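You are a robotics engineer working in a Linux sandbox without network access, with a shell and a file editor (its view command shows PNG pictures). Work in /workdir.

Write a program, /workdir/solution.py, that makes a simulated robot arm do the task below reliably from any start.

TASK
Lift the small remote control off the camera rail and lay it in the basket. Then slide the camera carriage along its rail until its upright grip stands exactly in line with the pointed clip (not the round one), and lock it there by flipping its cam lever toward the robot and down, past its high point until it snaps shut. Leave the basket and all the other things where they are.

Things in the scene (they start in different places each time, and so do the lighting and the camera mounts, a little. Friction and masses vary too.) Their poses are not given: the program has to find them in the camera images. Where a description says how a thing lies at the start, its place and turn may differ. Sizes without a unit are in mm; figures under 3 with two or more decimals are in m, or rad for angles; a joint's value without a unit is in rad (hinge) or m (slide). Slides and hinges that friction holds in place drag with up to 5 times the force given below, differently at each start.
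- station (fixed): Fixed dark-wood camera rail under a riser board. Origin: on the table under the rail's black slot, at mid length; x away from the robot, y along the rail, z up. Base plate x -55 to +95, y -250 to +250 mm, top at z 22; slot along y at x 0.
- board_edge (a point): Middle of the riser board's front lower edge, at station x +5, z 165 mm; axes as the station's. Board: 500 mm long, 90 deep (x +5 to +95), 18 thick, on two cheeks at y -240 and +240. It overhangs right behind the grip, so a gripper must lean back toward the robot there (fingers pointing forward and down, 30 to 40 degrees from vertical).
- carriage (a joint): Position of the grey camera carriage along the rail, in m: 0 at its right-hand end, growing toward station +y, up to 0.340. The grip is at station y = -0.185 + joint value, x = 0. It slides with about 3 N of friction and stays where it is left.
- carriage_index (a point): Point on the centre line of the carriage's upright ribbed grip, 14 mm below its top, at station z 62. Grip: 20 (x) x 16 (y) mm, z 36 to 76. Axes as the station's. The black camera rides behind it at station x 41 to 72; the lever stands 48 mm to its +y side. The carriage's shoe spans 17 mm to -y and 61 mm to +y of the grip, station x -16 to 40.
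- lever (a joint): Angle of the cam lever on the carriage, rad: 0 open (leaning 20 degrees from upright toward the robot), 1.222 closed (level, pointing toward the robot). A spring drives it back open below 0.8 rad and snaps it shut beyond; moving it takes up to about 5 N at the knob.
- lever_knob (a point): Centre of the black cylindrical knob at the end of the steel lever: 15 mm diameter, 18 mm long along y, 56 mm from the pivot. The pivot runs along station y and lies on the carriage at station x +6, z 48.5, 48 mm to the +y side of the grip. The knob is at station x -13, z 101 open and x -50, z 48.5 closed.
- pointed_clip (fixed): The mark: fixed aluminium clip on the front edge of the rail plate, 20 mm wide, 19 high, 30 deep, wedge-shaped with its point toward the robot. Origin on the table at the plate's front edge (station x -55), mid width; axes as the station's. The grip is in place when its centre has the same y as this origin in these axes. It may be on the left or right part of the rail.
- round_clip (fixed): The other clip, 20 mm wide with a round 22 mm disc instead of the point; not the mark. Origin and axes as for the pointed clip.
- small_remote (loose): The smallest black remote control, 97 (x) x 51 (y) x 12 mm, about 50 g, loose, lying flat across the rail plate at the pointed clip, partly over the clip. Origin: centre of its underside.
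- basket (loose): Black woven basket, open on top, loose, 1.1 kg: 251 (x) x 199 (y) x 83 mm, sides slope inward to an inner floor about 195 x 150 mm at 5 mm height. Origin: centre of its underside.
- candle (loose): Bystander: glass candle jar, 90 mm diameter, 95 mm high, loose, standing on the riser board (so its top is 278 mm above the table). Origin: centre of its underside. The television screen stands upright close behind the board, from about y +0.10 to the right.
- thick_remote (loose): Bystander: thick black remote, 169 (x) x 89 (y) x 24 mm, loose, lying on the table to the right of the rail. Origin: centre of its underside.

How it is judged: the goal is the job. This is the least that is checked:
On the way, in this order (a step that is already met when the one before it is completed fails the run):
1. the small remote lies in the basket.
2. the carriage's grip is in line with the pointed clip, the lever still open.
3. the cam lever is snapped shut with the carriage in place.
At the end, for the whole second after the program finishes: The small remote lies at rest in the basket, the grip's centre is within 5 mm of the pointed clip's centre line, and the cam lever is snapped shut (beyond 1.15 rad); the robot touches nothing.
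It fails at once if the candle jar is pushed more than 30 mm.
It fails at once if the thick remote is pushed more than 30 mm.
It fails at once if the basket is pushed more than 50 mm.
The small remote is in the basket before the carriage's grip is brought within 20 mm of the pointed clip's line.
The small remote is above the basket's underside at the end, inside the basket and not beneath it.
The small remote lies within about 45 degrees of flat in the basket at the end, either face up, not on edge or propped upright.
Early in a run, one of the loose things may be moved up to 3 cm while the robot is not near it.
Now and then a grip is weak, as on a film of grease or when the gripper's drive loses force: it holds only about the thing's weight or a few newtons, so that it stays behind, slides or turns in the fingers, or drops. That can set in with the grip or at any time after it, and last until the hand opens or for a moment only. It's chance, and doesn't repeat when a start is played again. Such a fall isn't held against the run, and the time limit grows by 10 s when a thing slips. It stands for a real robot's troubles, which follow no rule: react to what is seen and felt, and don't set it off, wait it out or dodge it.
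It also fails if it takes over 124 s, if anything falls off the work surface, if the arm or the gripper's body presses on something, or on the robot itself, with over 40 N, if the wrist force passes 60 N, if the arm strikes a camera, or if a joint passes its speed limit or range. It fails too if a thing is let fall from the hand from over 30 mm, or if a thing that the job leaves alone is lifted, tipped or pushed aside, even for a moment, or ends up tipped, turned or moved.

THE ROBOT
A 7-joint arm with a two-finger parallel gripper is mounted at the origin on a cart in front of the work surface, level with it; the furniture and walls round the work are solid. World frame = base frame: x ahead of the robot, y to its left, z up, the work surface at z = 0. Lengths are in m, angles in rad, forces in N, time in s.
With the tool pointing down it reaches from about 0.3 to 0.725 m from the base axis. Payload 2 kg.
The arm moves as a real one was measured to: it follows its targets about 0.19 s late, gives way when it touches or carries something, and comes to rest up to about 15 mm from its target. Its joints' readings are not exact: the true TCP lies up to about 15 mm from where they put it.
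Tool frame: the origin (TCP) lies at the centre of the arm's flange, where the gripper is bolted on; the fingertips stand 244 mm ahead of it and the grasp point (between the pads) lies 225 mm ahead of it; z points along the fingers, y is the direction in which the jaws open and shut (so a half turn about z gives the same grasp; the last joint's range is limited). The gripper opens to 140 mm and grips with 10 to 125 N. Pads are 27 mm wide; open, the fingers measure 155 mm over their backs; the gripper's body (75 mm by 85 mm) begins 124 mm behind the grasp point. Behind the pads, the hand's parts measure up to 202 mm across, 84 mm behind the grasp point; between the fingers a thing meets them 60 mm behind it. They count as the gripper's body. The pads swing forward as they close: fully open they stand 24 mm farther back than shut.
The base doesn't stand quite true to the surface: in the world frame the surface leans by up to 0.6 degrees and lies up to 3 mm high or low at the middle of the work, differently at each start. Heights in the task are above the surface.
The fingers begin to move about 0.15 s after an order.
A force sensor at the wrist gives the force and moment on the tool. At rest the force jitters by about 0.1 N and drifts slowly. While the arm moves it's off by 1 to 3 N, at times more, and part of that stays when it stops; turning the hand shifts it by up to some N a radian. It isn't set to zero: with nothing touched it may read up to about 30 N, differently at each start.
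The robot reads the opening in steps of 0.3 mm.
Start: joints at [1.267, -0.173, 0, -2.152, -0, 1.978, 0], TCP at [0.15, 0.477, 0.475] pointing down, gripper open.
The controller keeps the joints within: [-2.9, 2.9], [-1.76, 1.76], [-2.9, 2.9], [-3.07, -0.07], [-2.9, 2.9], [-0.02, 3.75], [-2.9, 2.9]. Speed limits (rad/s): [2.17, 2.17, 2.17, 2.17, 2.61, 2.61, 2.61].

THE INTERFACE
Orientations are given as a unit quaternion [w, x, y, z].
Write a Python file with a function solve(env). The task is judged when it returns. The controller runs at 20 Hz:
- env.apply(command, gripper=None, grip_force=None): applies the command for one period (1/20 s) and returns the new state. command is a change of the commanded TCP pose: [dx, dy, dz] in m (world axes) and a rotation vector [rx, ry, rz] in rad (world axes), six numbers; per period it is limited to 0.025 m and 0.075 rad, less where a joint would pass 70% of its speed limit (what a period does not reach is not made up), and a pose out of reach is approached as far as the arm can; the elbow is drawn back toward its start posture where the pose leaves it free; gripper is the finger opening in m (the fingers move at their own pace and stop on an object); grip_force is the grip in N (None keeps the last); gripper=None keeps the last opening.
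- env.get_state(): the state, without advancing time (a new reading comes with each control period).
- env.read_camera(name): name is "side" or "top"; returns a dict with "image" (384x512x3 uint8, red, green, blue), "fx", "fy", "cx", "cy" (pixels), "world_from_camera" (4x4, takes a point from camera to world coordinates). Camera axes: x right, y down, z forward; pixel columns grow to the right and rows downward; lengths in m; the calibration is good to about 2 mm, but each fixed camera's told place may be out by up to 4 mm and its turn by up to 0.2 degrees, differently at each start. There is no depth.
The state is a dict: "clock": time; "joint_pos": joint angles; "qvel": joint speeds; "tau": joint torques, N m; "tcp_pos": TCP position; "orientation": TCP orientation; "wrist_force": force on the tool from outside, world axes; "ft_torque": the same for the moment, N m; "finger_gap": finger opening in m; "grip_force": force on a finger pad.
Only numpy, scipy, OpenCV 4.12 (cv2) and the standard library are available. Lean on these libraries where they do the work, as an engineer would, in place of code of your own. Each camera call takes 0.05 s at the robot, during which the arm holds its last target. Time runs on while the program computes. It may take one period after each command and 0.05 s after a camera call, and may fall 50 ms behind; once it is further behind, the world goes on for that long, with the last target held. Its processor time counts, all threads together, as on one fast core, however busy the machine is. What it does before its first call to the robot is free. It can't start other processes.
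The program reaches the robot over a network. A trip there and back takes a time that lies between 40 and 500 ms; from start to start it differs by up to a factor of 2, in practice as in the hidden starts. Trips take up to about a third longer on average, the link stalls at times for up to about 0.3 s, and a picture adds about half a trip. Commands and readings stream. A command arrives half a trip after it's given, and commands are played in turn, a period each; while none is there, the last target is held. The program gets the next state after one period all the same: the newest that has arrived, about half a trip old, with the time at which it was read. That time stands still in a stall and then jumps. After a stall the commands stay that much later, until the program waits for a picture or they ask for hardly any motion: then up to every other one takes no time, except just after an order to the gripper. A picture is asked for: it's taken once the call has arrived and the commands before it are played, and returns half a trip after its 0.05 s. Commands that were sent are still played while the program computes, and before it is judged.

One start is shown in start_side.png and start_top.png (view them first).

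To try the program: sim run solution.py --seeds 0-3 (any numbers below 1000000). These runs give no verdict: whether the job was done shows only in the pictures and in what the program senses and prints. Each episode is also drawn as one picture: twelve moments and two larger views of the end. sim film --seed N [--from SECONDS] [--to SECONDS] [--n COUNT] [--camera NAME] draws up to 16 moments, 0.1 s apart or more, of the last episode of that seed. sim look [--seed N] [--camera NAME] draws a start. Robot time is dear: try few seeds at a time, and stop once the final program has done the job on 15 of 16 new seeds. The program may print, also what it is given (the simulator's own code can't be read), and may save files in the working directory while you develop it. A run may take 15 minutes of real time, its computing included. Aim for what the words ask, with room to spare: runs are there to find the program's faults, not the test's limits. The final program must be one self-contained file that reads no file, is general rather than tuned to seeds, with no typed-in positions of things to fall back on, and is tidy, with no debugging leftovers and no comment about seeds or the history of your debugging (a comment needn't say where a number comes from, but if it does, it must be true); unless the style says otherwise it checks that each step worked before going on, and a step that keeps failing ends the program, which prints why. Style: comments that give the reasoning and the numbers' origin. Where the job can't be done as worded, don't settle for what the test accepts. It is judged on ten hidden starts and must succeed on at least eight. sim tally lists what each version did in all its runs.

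View /workdir/start_side.png

View /workdir/start_top.png

```bash
cd /workdir; ls -la; sim --help; nproc; python3 -c "import cv2,scipy,numpy,sys;print(cv2.__version__,scipy.__version__,numpy.__version__,sys.version)"; python3 -c "import matplotlib"
```

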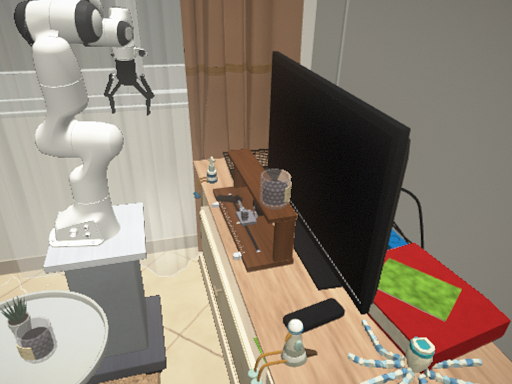

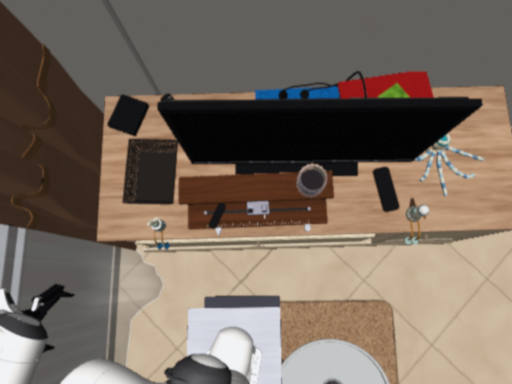

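```text
total 516
drwxr-xr-x  3 agent agent   4096 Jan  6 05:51 .
drwxr-xr-x 23 root  root    4096 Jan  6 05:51 ..
drwxr-xr-x  2 agent agent   4096 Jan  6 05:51 pics
-rw-r--r--  1 agent agent 286072 Jan  1  1970 start_side.png
-rw-r--r--  1 agent agent 228916 Jan  1  1970 start_top.png
usage: sim [-h] {run,look,film,tally} ...

positional arguments:
  {run,look,film,tally}

options:
  -h, --help            show this help message and exit
4
4.12.0 1.16.1 2.3.5 3.13.15 (main, Aug  5 2026, 12:25:43) [GCC 15.3.0]
Traceback (most recent call last):
  File "<string>", line 1, in <module>
    import matplotlib
ModuleNotFoundError: No module named 'matplotlib'
```

```bash
cd /workdir; for c in run look film tally; do sim $c --help; done; ls pics; python3 -c "
import cv2
for n,(x0,y0,x1,y1) in dict(top=(110,130,350,260),side=(180,140,320,280)).items():
    im=cv2.imread(f'start_{n}.png'); print(im.shape)
    cv2.imwrite(f'/tmp/z_{n}.png',cv2.resize(im[y0:y1,x0:x1],None,fx=6,fy=6,interpolation=cv2.INTER_CUBIC))
"
```

View /tmp/z_top.png

View /tmp/z_side.png

```text
usage: sim run [-h] [--seeds SEEDS] [--film] program

positional arguments:
  program

options:
  -h, --help     show this help message and exit
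  --seeds SEEDS
  --film
usage: sim look [-h] [--seed SEED] [--camera CAMERA]

options:
  -h, --help       show this help message and exit
  --seed SEED
  --camera CAMERA
usage: sim film [-h] [--seed SEED] [--from START] [--to STOP] [--n N]
                [--camera CAMERA]

options:
  -h, --help       show this help message and exit
  --seed SEED
  --from START
  --to STOP
  --n N
  --camera CAMERA
usage: sim tally [-h] [program]

positional arguments:
  program

options:
  -h, --help  show this help message and exit
(384, 512, 3)
(384, 512, 3)
```

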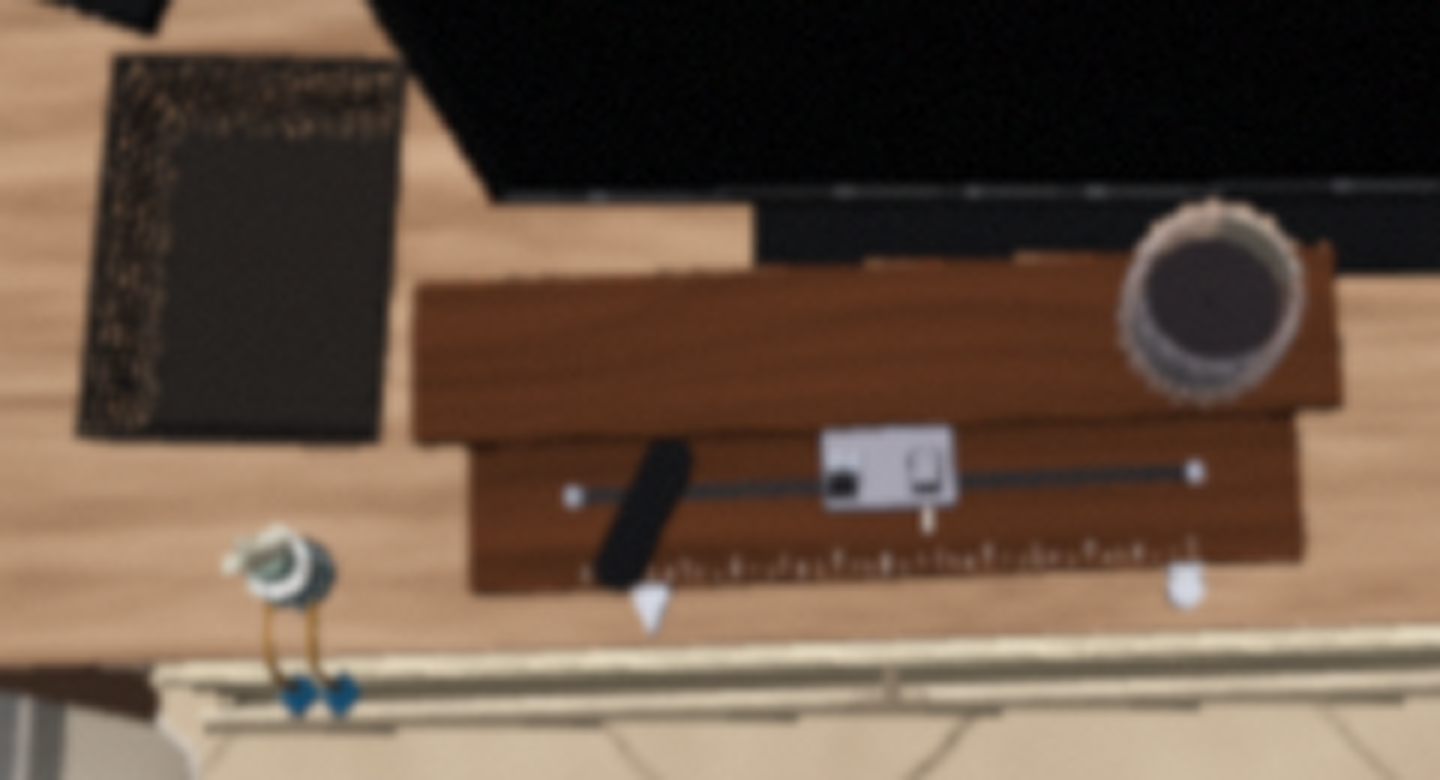

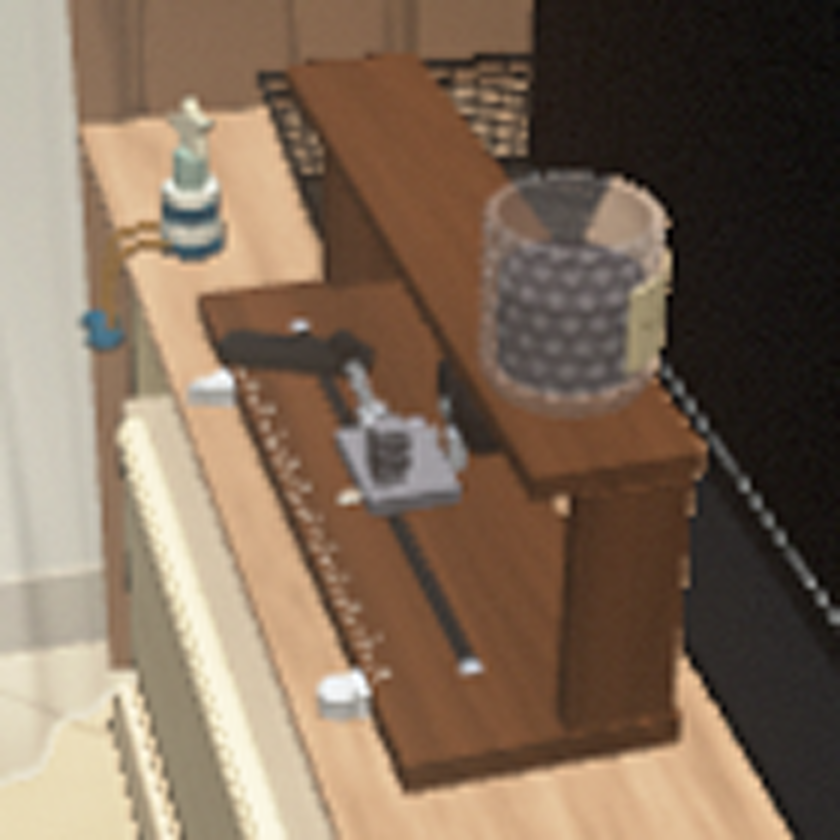

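```bash
cd /workdir; mkdir -p data; cat > probe.py <<'E'
import numpy as np, pickle, time, os
def solve(env):
    s=env.get_state(); print({k:np.round(v,3) for k,v in s.items()})
    out={'s':s}
    for n in ('top','side'):
        out[n]=[]
        for i in range(2):
            c=env.read_camera(n); out[n].append(c); print(n,env.get_state()['clock'])
        print({k:np.round(v,4) for k,v in c.items() if k!='image'})
    pickle.dump(out,open(f'data/p_{time.time():.3f}.pkl','wb'))
E
time sim run probe.py --seeds 0-1; ls data pics; time sim look --seed 2; sim look --seed 3 --camera top; ls pics
```

```text
seed 0: ran (2.83 s)
  peaks (forces smoothed over 0.04 s; joint_speed as a share of its limit): {'wrist_N': 0.03, 'joint_speed': 0.0}
  printed:
    {'clock': np.float64(0.0), 'joint_pos': array([ 1.267, -0.174, -0.   , -2.151, -0.   ,  1.979,  0.   ]), 'qvel': array([-0.002, -0.001, -0.002, -0.   ,  0.001,  0.004,  0.001]), 'tau': array([ -0.028, -25.353,  -0.187,  23.644,   0.651,   2.463,  -0.04 ]), 'tcp_pos': array([0.15 , 0.477, 0.476]), 'orientation': array([-0.001,  0.806,  0.592,  0.001]), 'wrist_force': array([  7.282,  13.971, -23.401]), 'ft_torque': array([ 0.357, -0.454, -0.162]), 'grip_force': np.float64(0.0), 'finger_gap': np.float64(0.14)}
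    top 0.2667
    top 0.6417
    {'fx': np.float64(397.6914), 'fy': np.float64(397.6914), 'cx': np.float64(264.6978), 'cy': np.float64(192.9694), 'world_from_camera': array([[-0.0031, -0.9792,  0.203 ,  0.2728],
           [-1.    ,  0.004 ,  0.0036, -0.0963],
           [-0.0044, -0.203 , -0.9792,  1.4173],
           [ 0.    ,  0.    ,  0.    ,  1.    ]])}
    side 1.0167
    side 1.4
    {'fx': np.float64(397.6365), 'fy': np.float64(397.6365), 'cx': np.float64(256.162), 'cy': np.float64(193.1964), 'world_from_camera': array([[ 0.9476, -0.1723,  0.2689,  0.1712],
           [-0.3187, -0.4539,  0.8321, -1.2069],
           [-0.0213, -0.8742, -0.4851,  0.7676],
           [ 0.    ,  0.    ,  0.    ,  1.    ]])}
seed 1: ran (3.24 s)
  peaks (forces smoothed over 0.04 s; joint_speed as a share of its limit): {'wrist_N': 0.04, 'joint_speed': 0.0}
  printed:
    {'clock': np.float64(0.0), 'joint_pos': array([ 1.267, -0.174, -0.   , -2.151,  0.   ,  1.979, -0.   ]), 'qvel': array([-0.002, -0.001,  0.003,  0.002,  0.001,  0.002,  0.001]), 'tau': array([ -0.192, -25.089,  -0.37 ,  23.717,   0.669,   2.492,  -0.039]), 'tcp_pos': array([0.15 , 0.477, 0.476]), 'orientation': array([-0.001,  0.806,  0.592,  0.001]), 'wrist_force': array([  2.074, -13.337,  -6.035]), 'ft_torque': array([-0.152,  0.037, -0.149]), 'grip_force': np.float64(0.0), 'finger_gap': np.float64(0.14)}
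    top 0.35
    top 0.7917
    {'fx': np.float64(397.6914), 'fy': np.float64(397.6914), 'cx': np.float64(264.6978), 'cy': np.float64(192.9694), 'world_from_camera': array([[-0.019 , -0.9851,  0.1708,  0.2865],
           [-0.9998,  0.0178, -0.0085, -0.0991],
           [ 0.0054, -0.171 , -0.9853,  1.4136],
           [ 0.    ,  0.    ,  0.    ,  1.    ]])}
    side 1.25
    side 1.7417
    {'fx': np.float64(397.6365), 'fy': np.float64(397.6365), 'cx': np.float64(256.162), 'cy': np.float64(193.1964), 'world_from_camera': array([[ 0.9528, -0.1714,  0.2504,  0.1952],
           [-0.303 , -0.4919,  0.8162, -1.197 ],
           [-0.0167, -0.8536, -0.5207,  0.7972],
           [ 0.    ,  0.    ,  0.    ,  1.    ]])}
2 run
data:
p_1799214704.346.pkl
p_1799214704.989.pkl

pics:
picture: /workdir/pics/look_1.png
picture: /workdir/pics/look_2.png
look_1.png
look_2.png

real	0m9.119s
user	0m0.028s
sys	0m0.008s

real	0m3.048s
user	0m0.037s
sys	0m0.000s
```

View /workdir/pics/look_1.png

View /workdir/pics/look_2.png

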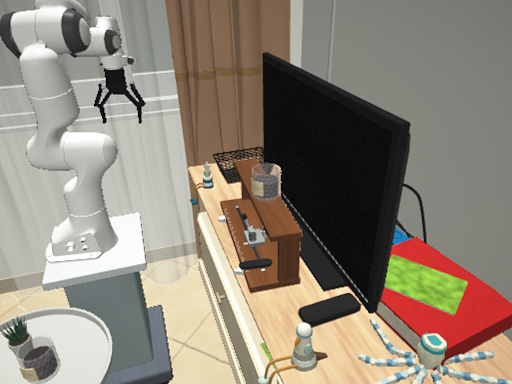

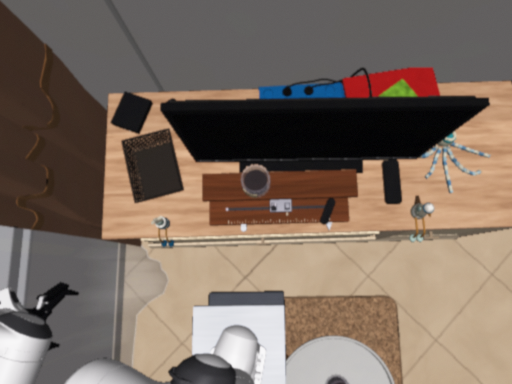

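```bash
cd /workdir; cat > probe.py <<'E'
import numpy as np, pickle, time, os
def solve(env):
    out={'s':env.get_state()}
    for n in ('top','side'):
        out[n]=[env.read_camera(n) for i in range(2)]
    f=f'data/p_{time.time():.3f}.pkl'; print(f)
    pickle.dump(out,open(f,'wb'))
E
sim run probe.py --seeds 2-19 > /tmp/o.txt; python3 - <<'E'
import re,os,glob
t=open('/tmp/o.txt').read()
for s,f in re.findall(r'seed (\d+):.*?(data/p_\S+)',t,re.S): os.rename(f,f'data/s{s}.pkl')
r=sorted(glob.glob('data/p_*'))
import pickle
for f in r:
    d=pickle.load(open(f,'rb')); os.rename(f,'data/s0.pkl' if d['s']['wrist_force'][0]>5 else 'data/s1.pkl')
E
ls data; grep seed /tmp/o.txt
cat > /tmp/m.py <<'E'
import pickle,cv2,numpy as np
def rect(c,z,x0=0.38,x1=0.85,y0=-0.55,y1=0.55,r=0.002):
    X,Y=np.meshgrid(np.arange(x1,x0,-r),np.arange(y1,y0,-r),indexing='ij')
    P=np.stack([X,Y,np.full_like(X,z)],-1);T=c['world_from_camera']
    p=(P-T[:3,3])@T[:3,:3]
    return cv2.remap(c['image'],(p[...,0]/p[...,2]*c['fx']+c['cx']).astype('f4'),(p[...,1]/p[...,2]*c['fy']+c['cy']).astype('f4'),cv2.INTER_CUBIC)
ims=[]
for s in range(20):
    d=pickle.load(open(f'data/s{s}.pkl','rb')); im=rect(d['top'][0],0.022)[...,::-1].copy()
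    cv2.putText(im,str(s),(5,20),0,.7,(0,255,0),2); ims.append(im)
ims.append(im*0)
cv2.imwrite('/tmp/m.png',np.vstack([np.hstack(ims[i:i+3]) for i in range(0,21,3)]))
E
python3 /tmp/m.py
```

View /tmp/m.png

```text
s0.pkl
s1.pkl
s10.pkl
s11.pkl
s12.pkl
s13.pkl
s14.pkl
s15.pkl
s16.pkl
s17.pkl
s18.pkl
s19.pkl
s2.pkl
s3.pkl
s4.pkl
s5.pkl
s6.pkl
s7.pkl
s8.pkl
s9.pkl
seed 2: ran (2.91 s)
seed 3: ran (3.54 s)
seed 4: ran (2.91 s)
seed 5: ran (3.58 s)
seed 6: ran (3.1 s)
seed 7: ran (3.1 s)
seed 8: ran (2.83 s)
seed 9: ran (2.97 s)
seed 10: ran (3.66 s)
seed 11: ran (3.36 s)
seed 12: ran (3.03 s)
seed 13: ran (3.07 s)
seed 14: ran (3.65 s)
seed 15: ran (3.0 s)
seed 16: ran (3.02 s)
seed 17: ran (3.45 s)
seed 18: ran (2.99 s)
seed 19: ran (3.53 s)
```

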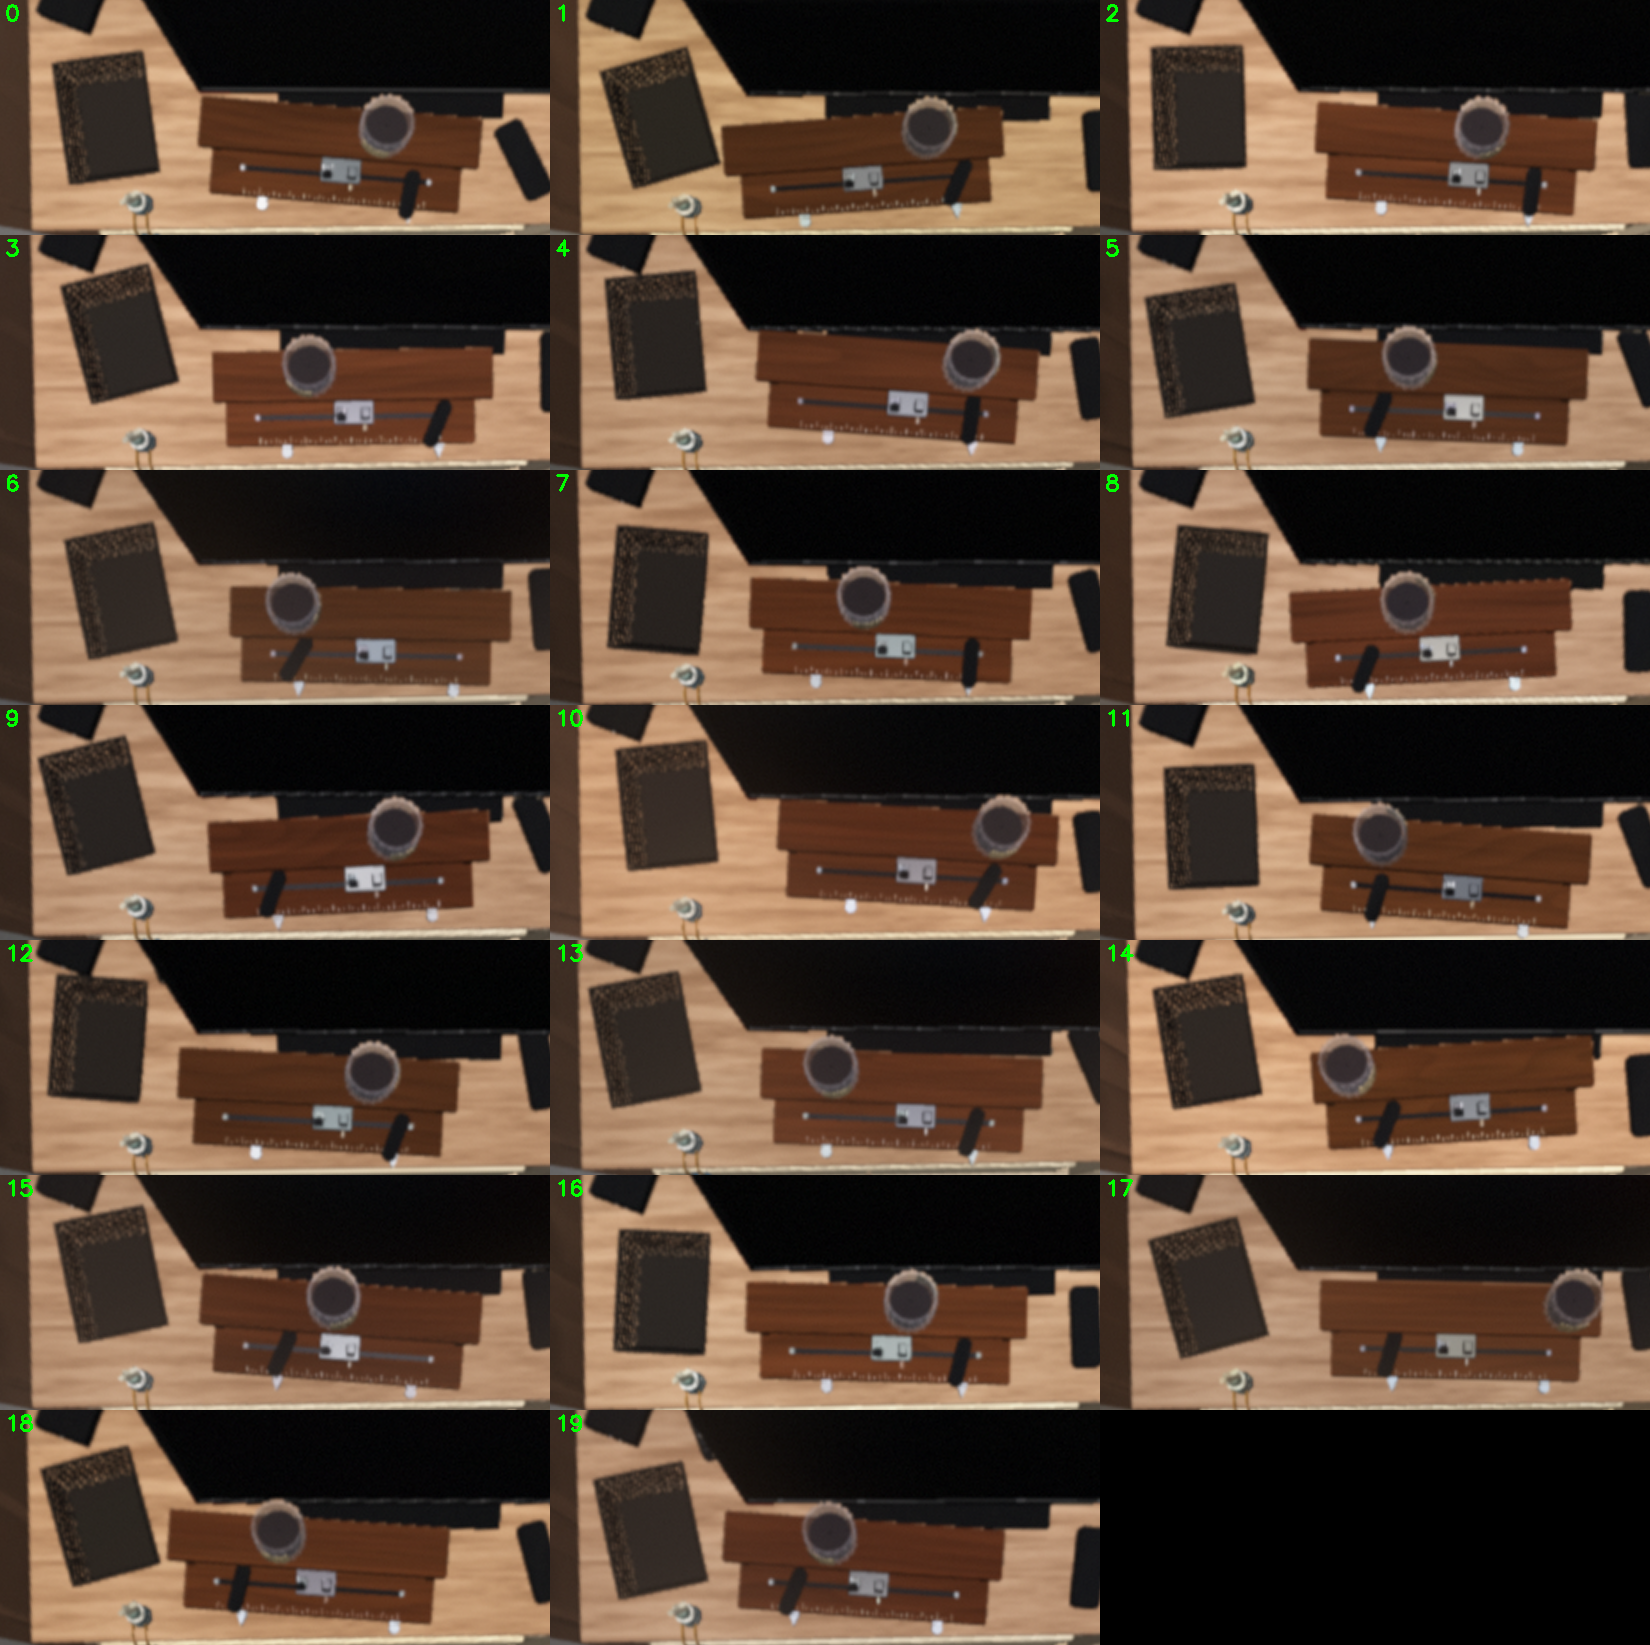

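```bash
cd /workdir; cat > /tmp/m2.py <<'E'
import pickle,cv2,numpy as np
ims=[]
for s in (0,2,6,9,11,13):
    d=pickle.load(open(f'data/s{s}.pkl','rb')); c=d['side'][0]
    T=c['world_from_camera'];p=(np.array([.5,-.1,.05])-T[:3,3])@T[:3,:3];u=int(p[0]/p[2]*c['fx']+c['cx']);v=int(p[1]/p[2]*c['fy']+c['cy'])
    im=(c['image'].astype(float)+d['side'][1]['image'])/2
    ims.append(cv2.resize(im[v-40:v+60,u-40:u+50,::-1],None,fx=6,fy=6,interpolation=cv2.INTER_CUBIC))
cv2.imwrite('/tmp/m.png',np.vstack([np.hstack(ims[:3]),np.hstack(ims[3:])]))
d=pickle.load(open(f'data/s2.pkl','rb'))
cv2.imwrite('/tmp/g.png',cv2.resize(d['side'][0]['image'][0:135,70:170,::-1],None,fx=7,fy=7,interpolation=cv2.INTER_CUBIC))
for n in ('top','side'):
  a,b=[c['image'].astype(float) for c in d[n]]; print((a-b).std()/2**.5,(a-b).mean())
E
python3 /tmp/m2.py
```

View /tmp/m.png

View /tmp/g.png

```text
0.7280712463149969 0.00031365288628472225
1.238727509443979 0.003197564019097222
[ WARN:0@0.125] global loadsave.cpp:1063 imwrite_ Unsupported depth image for selected encoder is fallbacked to CV_8U.
```

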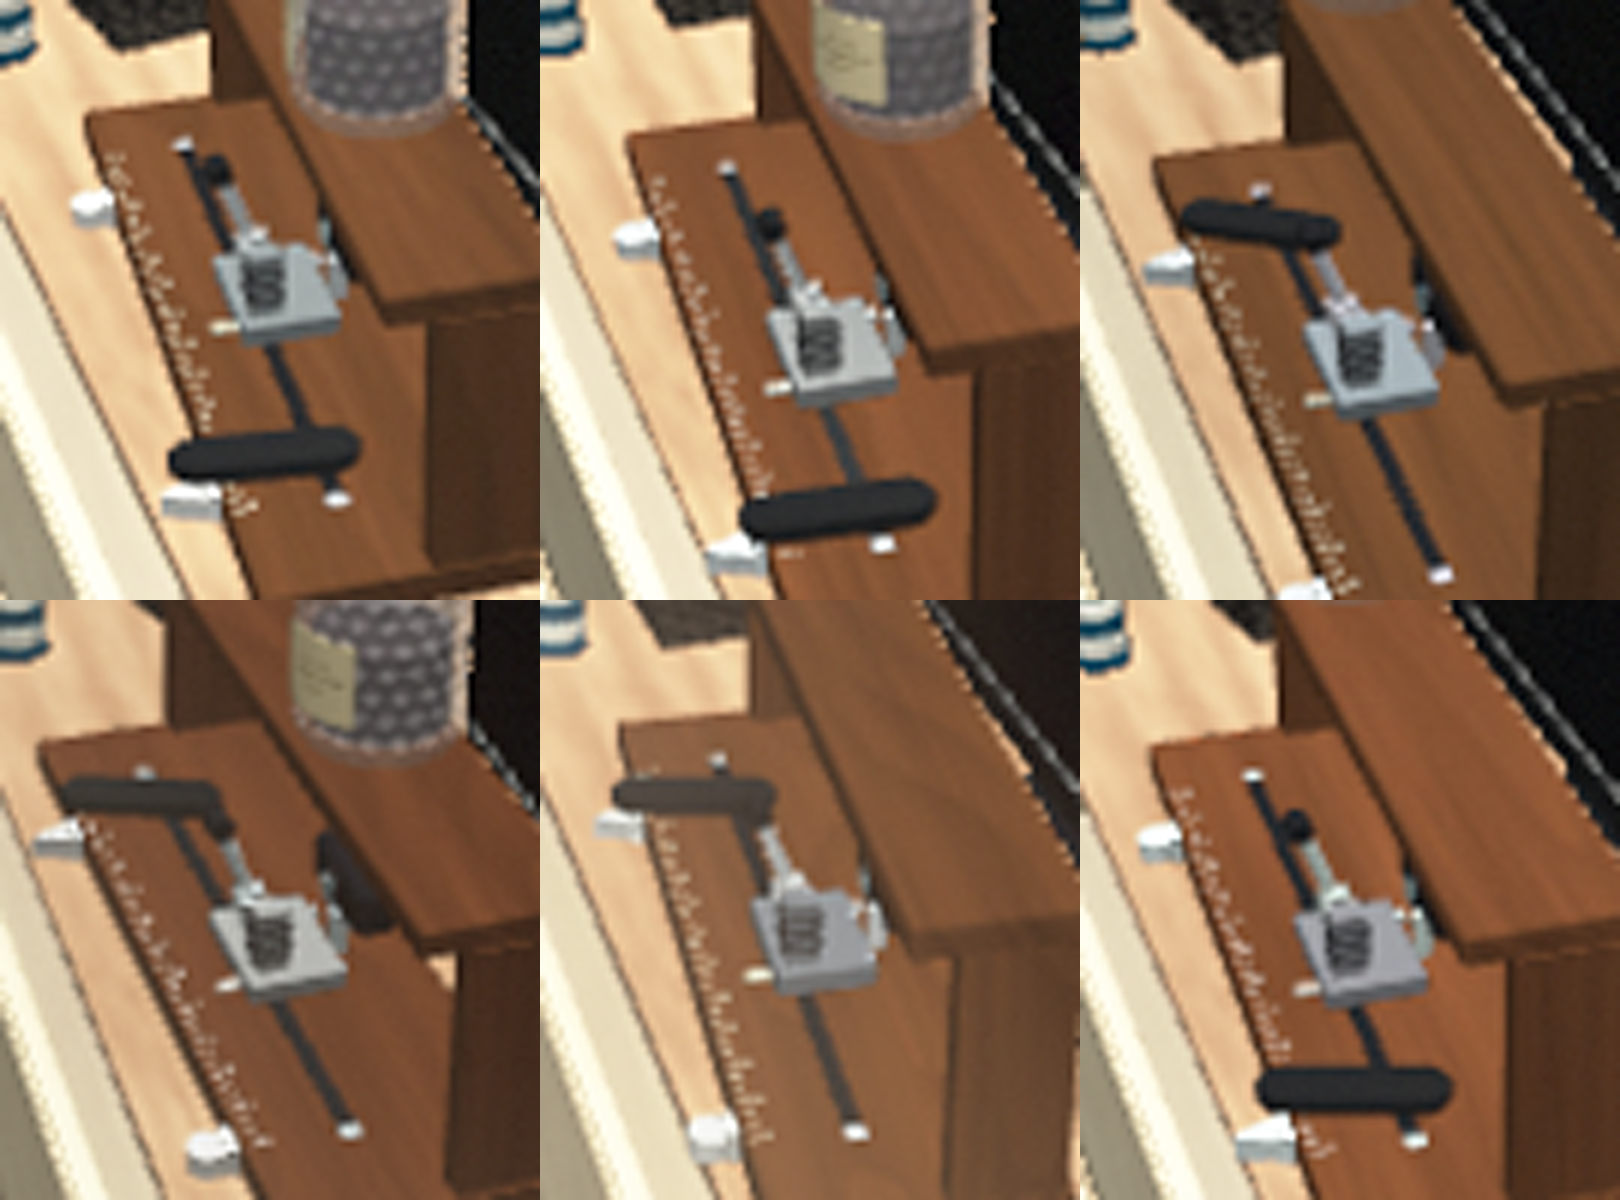

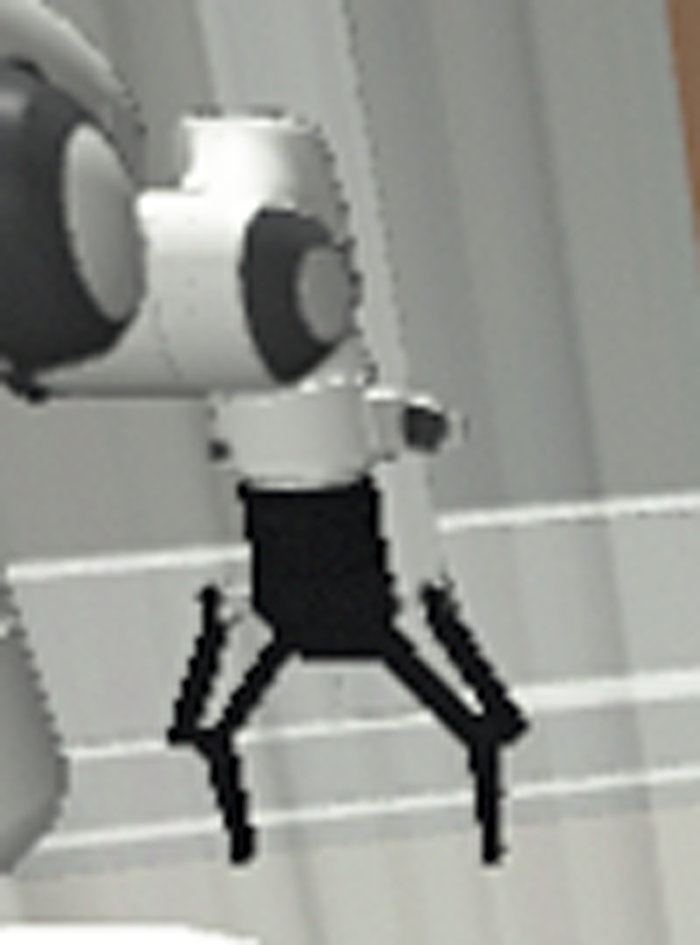

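```bash
cd /workdir; cat > kin.py <<'E'
import numpy as np
from scipy.spatial.transform import Rotation as Rot
from scipy.optimize import least_squares
DH=[(0,.333,0),(0,0,-np.pi/2),(0,.316,np.pi/2),(.0825,0,np.pi/2),(-.0825,.384,-np.pi/2),(0,0,np.pi/2),(.088,.107,np.pi/2)]
def fk(q):
    T=np.eye(4)
    for (a,d,al),t in zip(DH,q):
        ca,sa,c,s=np.cos(al),np.sin(al),np.cos(t),np.sin(t)
        T=T@np.array([[c,-s,0,a],[s*ca,c*ca,-sa,-sa*d],[s*sa,c*sa,ca,ca*d],[0,0,0,1]])
    return T
def ik(tip,t,yaw=0):
    R=(Rot.from_euler('z',yaw,degrees=True)*Rot.from_euler('y',-t,degrees=True)*Rot.from_euler('x',np.pi)).as_matrix()
    p=np.array(tip)-R[:,2]*.244
    def f(q):
        T=fk(q);return np.r_[T[:3,3]-p,.3*Rot.from_matrix(T[:3,:3]@R.T).as_rotvec(),1e-3*q[2]]
    r=least_squares(f,[0,-.17,0,-2.15,0,1.98,0]);return r.x.round(2),r.cost<1e-8
if __name__=='__main__':
    T=fk([1.267,-0.173,0,-2.152,0,1.978,0]);print(T.round(3))
    for tip,t in [((.48,0,.03),25),((.48,0,.055),30),((.5,.05,.11),35),((.5,.05,.11),40),((.44,.05,.07),25),((.44,.05,.07),20),((.45,0,.13),25),((.47,-.3,.03),25),((.62,.36,.02),20),((.62,.36,.16),20)]: print(tip,t,ik(tip,t))
E
python3 kin.py
cat > vis0.py <<'E'
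import pickle,cv2,numpy as np,time
from scipy.optimize import least_squares
from scipy.ndimage import map_coordinates
def project(c,P):
    T=c['world_from_camera'];p=(np.asarray(P)-T[:3,3])@T[:3,:3]
    return np.stack([p[...,0]/p[...,2]*c['fx']+c['cx'],p[...,1]/p[...,2]*c['fy']+c['cy']],-1)
def place(pose,P):
    P=np.asarray(P,float);c,s=np.cos(pose[2]),np.sin(pose[2])
    return np.stack([pose[0]+c*P[...,0]-s*P[...,1],pose[1]+s*P[...,0]+c*P[...,1],P[...,2]],-1)
def plan(c,pose,z,xr,yr,r):
    X,Y=np.meshgrid(np.arange(xr[1],xr[0],-r),np.arange(yr[1],yr[0],-r),indexing='ij')
    uv=project(c,place(pose,np.stack([X,Y,np.full_like(X,z)],-1))).astype('f4')
    return cv2.remap(c['image'].astype('f4'),uv[...,0],uv[...,1],cv2.INTER_CUBIC),X,Y
def coarse(c):
    im,X,Y=plan(c,(0,0,0),.022,(.35,.8),(-.55,.4),.003)
    R,G,B=cv2.split(im)
    m=((R>1.45*G)&(R>1.7*B)&(R>45)).astype('u1')
    m=cv2.morphologyEx(m,cv2.MORPH_OPEN,np.ones((3,3)))
    m=cv2.morphologyEx(m,cv2.MORPH_CLOSE,np.ones((7,7)))
    n,l,st,_=cv2.connectedComponentsWithStats(m);k=1+np.argmax(st[1:,4])
    pts=np.c_[X[l==k],Y[l==k]].astype('f4')
    b=cv2.boxPoints(cv2.minAreaRect(pts));e=max((b[1]-b[0],b[2]-b[1]),key=np.linalg.norm);e=e*np.sign(e[1])
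    yaw=np.arctan2(-e[0],e[1]);u=np.array([np.cos(yaw),np.sin(yaw)]);v=np.array([-u[1],u[0]])
    a,bb=pts@u,pts@v;f=np.percentile(a,.5);front=bb[a<f+.04]
    return np.r_[u*(f+.055)+v*(front.min()+front.max())/2,yaw]
E_=[((-.055,-.24,0),(-.055,.24,0),(-1,0,0),40),((-.048,.25,.022),(.015,.25,.022),(0,1,0),10),((-.048,-.25,.022),(.015,-.25,.022),(0,-1,0),10),((.012,.25,.183),(.06,.25,.183),(0,1,0),6),((.012,-.25,.183),(.06,-.25,.183),(0,-1,0),6)]
def fit(c,pose):
    P=np.vstack([np.linspace(a,b,n) for a,b,_,n in E_]);N=np.vstack([[o]*n for _,_,o,n in E_])
    g=c['image'][...,:2].mean(-1)
    for reach in (4,3,3):
        uv=project(c,place(pose,P));n=project(c,place(pose,P+N*1e-3))-uv;n/=np.linalg.norm(n,axis=1)[:,None]
        s=np.arange(-reach,reach+.01,.25);q=uv[:,None]+n[:,None]*s[:,None]
        pr=map_coordinates(g,[q[...,1],q[...,0]],order=1);d=np.clip(np.diff(pr,axis=1),0,None)**2
        off=(d*(s[1:]-.125)).sum(1)/(d.sum(1)+1e-9);ok=pr[:,-1]-pr[:,0]>30;e=uv+n*off[:,None]
        f=lambda p:((project(c,place(p,P))-e)*n).sum(1)*ok
        pose=least_squares(f,pose,loss='cauchy',f_scale=.3).x
    r=f(pose);return pose,[np.median(x).round(2) for x in np.split(r,[40,50,60,66])],ok.mean()
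if __name__=='__main__':
    acc=[];S={}
    for s in range(20):
        d=pickle.load(open(f'data/s{s}.pkl','rb'));c=d['top'][0];p0=coarse(c);p,r,ok=fit(c,p0);S[s]=p
        print(s,p.round(4),((p-p0)*1e3).round(1),np.array(r),round(ok,2))
        acc.append(plan(c,p,.022,(-.12,.06),(-.27,.27),.0004)[0])
    pickle.dump(S,open('data/st.pkl','wb'))
    cv2.imwrite('/tmp/m.png',np.vstack([np.median(acc,0),acc[0],acc[6]])[...,::-1].clip(0,255).astype('u1'))
E
python3 vis0.py
```

View /tmp/m.png

```text
[[ 0.299  0.954 -0.     0.15 ]
 [ 0.954 -0.299 -0.001  0.477]
 [-0.001  0.    -1.     0.475]
 [ 0.     0.     0.     1.   ]]
(0.48, 0, 0.03) 25 (array([ 0.  , -0.07,  0.  , -2.91,  0.  ,  3.28, -0.  ]), np.True_)
(0.48, 0, 0.055) 30 (array([ 0.  , -0.14, -0.  , -2.99,  0.  ,  3.37, -0.  ]), np.True_)
(0.5, 0.05, 0.11) 35 (array([-0.33, -0.3 ,  0.33, -2.95, -0.58,  3.3 ,  0.62]), np.False_)
(0.5, 0.05, 0.11) 40 (array([ 0.35, -0.2 , -0.  , -3.  ,  0.61,  3.53, -0.3 ]), np.True_)
(0.44, 0.05, 0.07) 25 (array([ 0.04, -0.34,  0.  , -3.01, -0.43,  3.1 ,  0.47]), np.True_)
(0.44, 0.05, 0.07) 20 (array([ 0.11, -0.33,  0.  , -2.94, -0.19,  2.95,  0.28]), np.True_)
(0.45, 0, 0.13) 25 (array([ 0.  , -0.54,  0.  , -2.97, -0.  ,  2.86,  0.  ]), np.True_)
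(0.47, -0.3, 0.03) 25 (array([-0.59,  0.12, -0.  , -2.5 ,  1.  ,  2.86, -1.53]), np.True_)
(0.62, 0.36, 0.02) 20 (array([ 0.57,  0.5 , -0.  , -1.94, -0.44,  2.69,  0.94]), np.True_)
(0.62, 0.36, 0.16) 20 (array([ 0.59,  0.28,  0.  , -1.88, -0.3 ,  2.43,  0.79]), np.True_)
0 [ 0.5008 -0.121  -0.0814] [-1.9 -0.3 -1.6] [-0.01 -0.04  0.11  0.3  -0.01] 0.97
1 [ 0.4858 -0.0799  0.0714] [-4.5  0.7 -1.3] [-0.02  0.52  0.17  0.39  0.12] 0.96
2 [ 0.4933 -0.152  -0.0697] [-0.9 -0.7 -2.5] [-0.    0.14  0.4   0.55  0.14] 1.0
3 [ 0.4872 -0.1499  0.0157] [-1.5  0.1 -1.5] [-0.02  0.34  0.18  0.68  0.34] 1.0
4 [ 0.5056 -0.1352 -0.0701] [-2.   0.2 -2. ] [-0.04  0.31  0.31  0.43  0.45] 1.0
5 [ 0.4961 -0.1379 -0.0383] [-1.2  0.2 -3. ] [0.02 0.45 0.39 0.89 0.14] 1.0
6 [ 0.4799 -0.1813 -0.0173] [-5.6  1.2 -3.3] [-0.02  0.08  0.16  0.24  0.1 ] 1.0
7 [ 0.4905 -0.124  -0.0416] [-0.6  0.2 -2.7] [-0.02  0.14  0.08  0.6   0.29] 1.0
8 [ 0.4833 -0.1107  0.0476] [-1.1 -0.3 -4.9] [-0.02  0.22  0.22  0.28  0.35] 1.0
9 [ 0.4916 -0.1443  0.0454] [-1.1  1.   1. ] [0.01 0.16 0.13 0.2  0.49] 1.0
10 [ 0.5097 -0.1729 -0.0577] [-1.2  0.  -1.4] [0.   0.15 0.44 0.56 0.08] 1.0
11 [ 0.4775 -0.1399 -0.0733] [-1.5  0.8  0.1] [-0.04  0.81  0.07  0.86  0.33] 1.0
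12 [ 0.4871 -0.0857 -0.0514] [-2.  -0.4 -0.2] [-0.01  0.17  0.41  0.26  0.66] 1.0
13 [ 0.4909 -0.1465 -0.0379] [-1.8 -0.8 -1.5] [-0.    0.02  0.17  0.29 -0.1 ] 1.0
14 [ 0.5034 -0.1515  0.062 ] [-1.   0.2 -5.1] [-0.01  0.18  0.18  0.2   0.4 ] 0.99
15 [ 0.4962 -0.126  -0.0744] [-2.8 -0.2 -1.6] [-0.01  0.31  0.44  0.77  0.1 ] 1.0
16 [ 0.4942 -0.1192 -0.0244] [-1.7  0.2 -3.6] [-0.01  0.19 -0.   -0.01  0.41] 1.0
17 [ 0.4999 -0.1607 -0.0228] [-3.  -0.6  3.5] [-0.    0.13  0.41  0.64  0.03] 1.0
18 [ 0.4961 -0.0671 -0.068 ] [ 0.  -0.2 -3.5] [0.   0.33 0.31 0.72 0.1 ] 1.0
19 [ 0.4941 -0.0768 -0.0695] [-1.1 -0.8 -3. ] [0.03 0.25 0.36 0.67 0.18] 1.0
```

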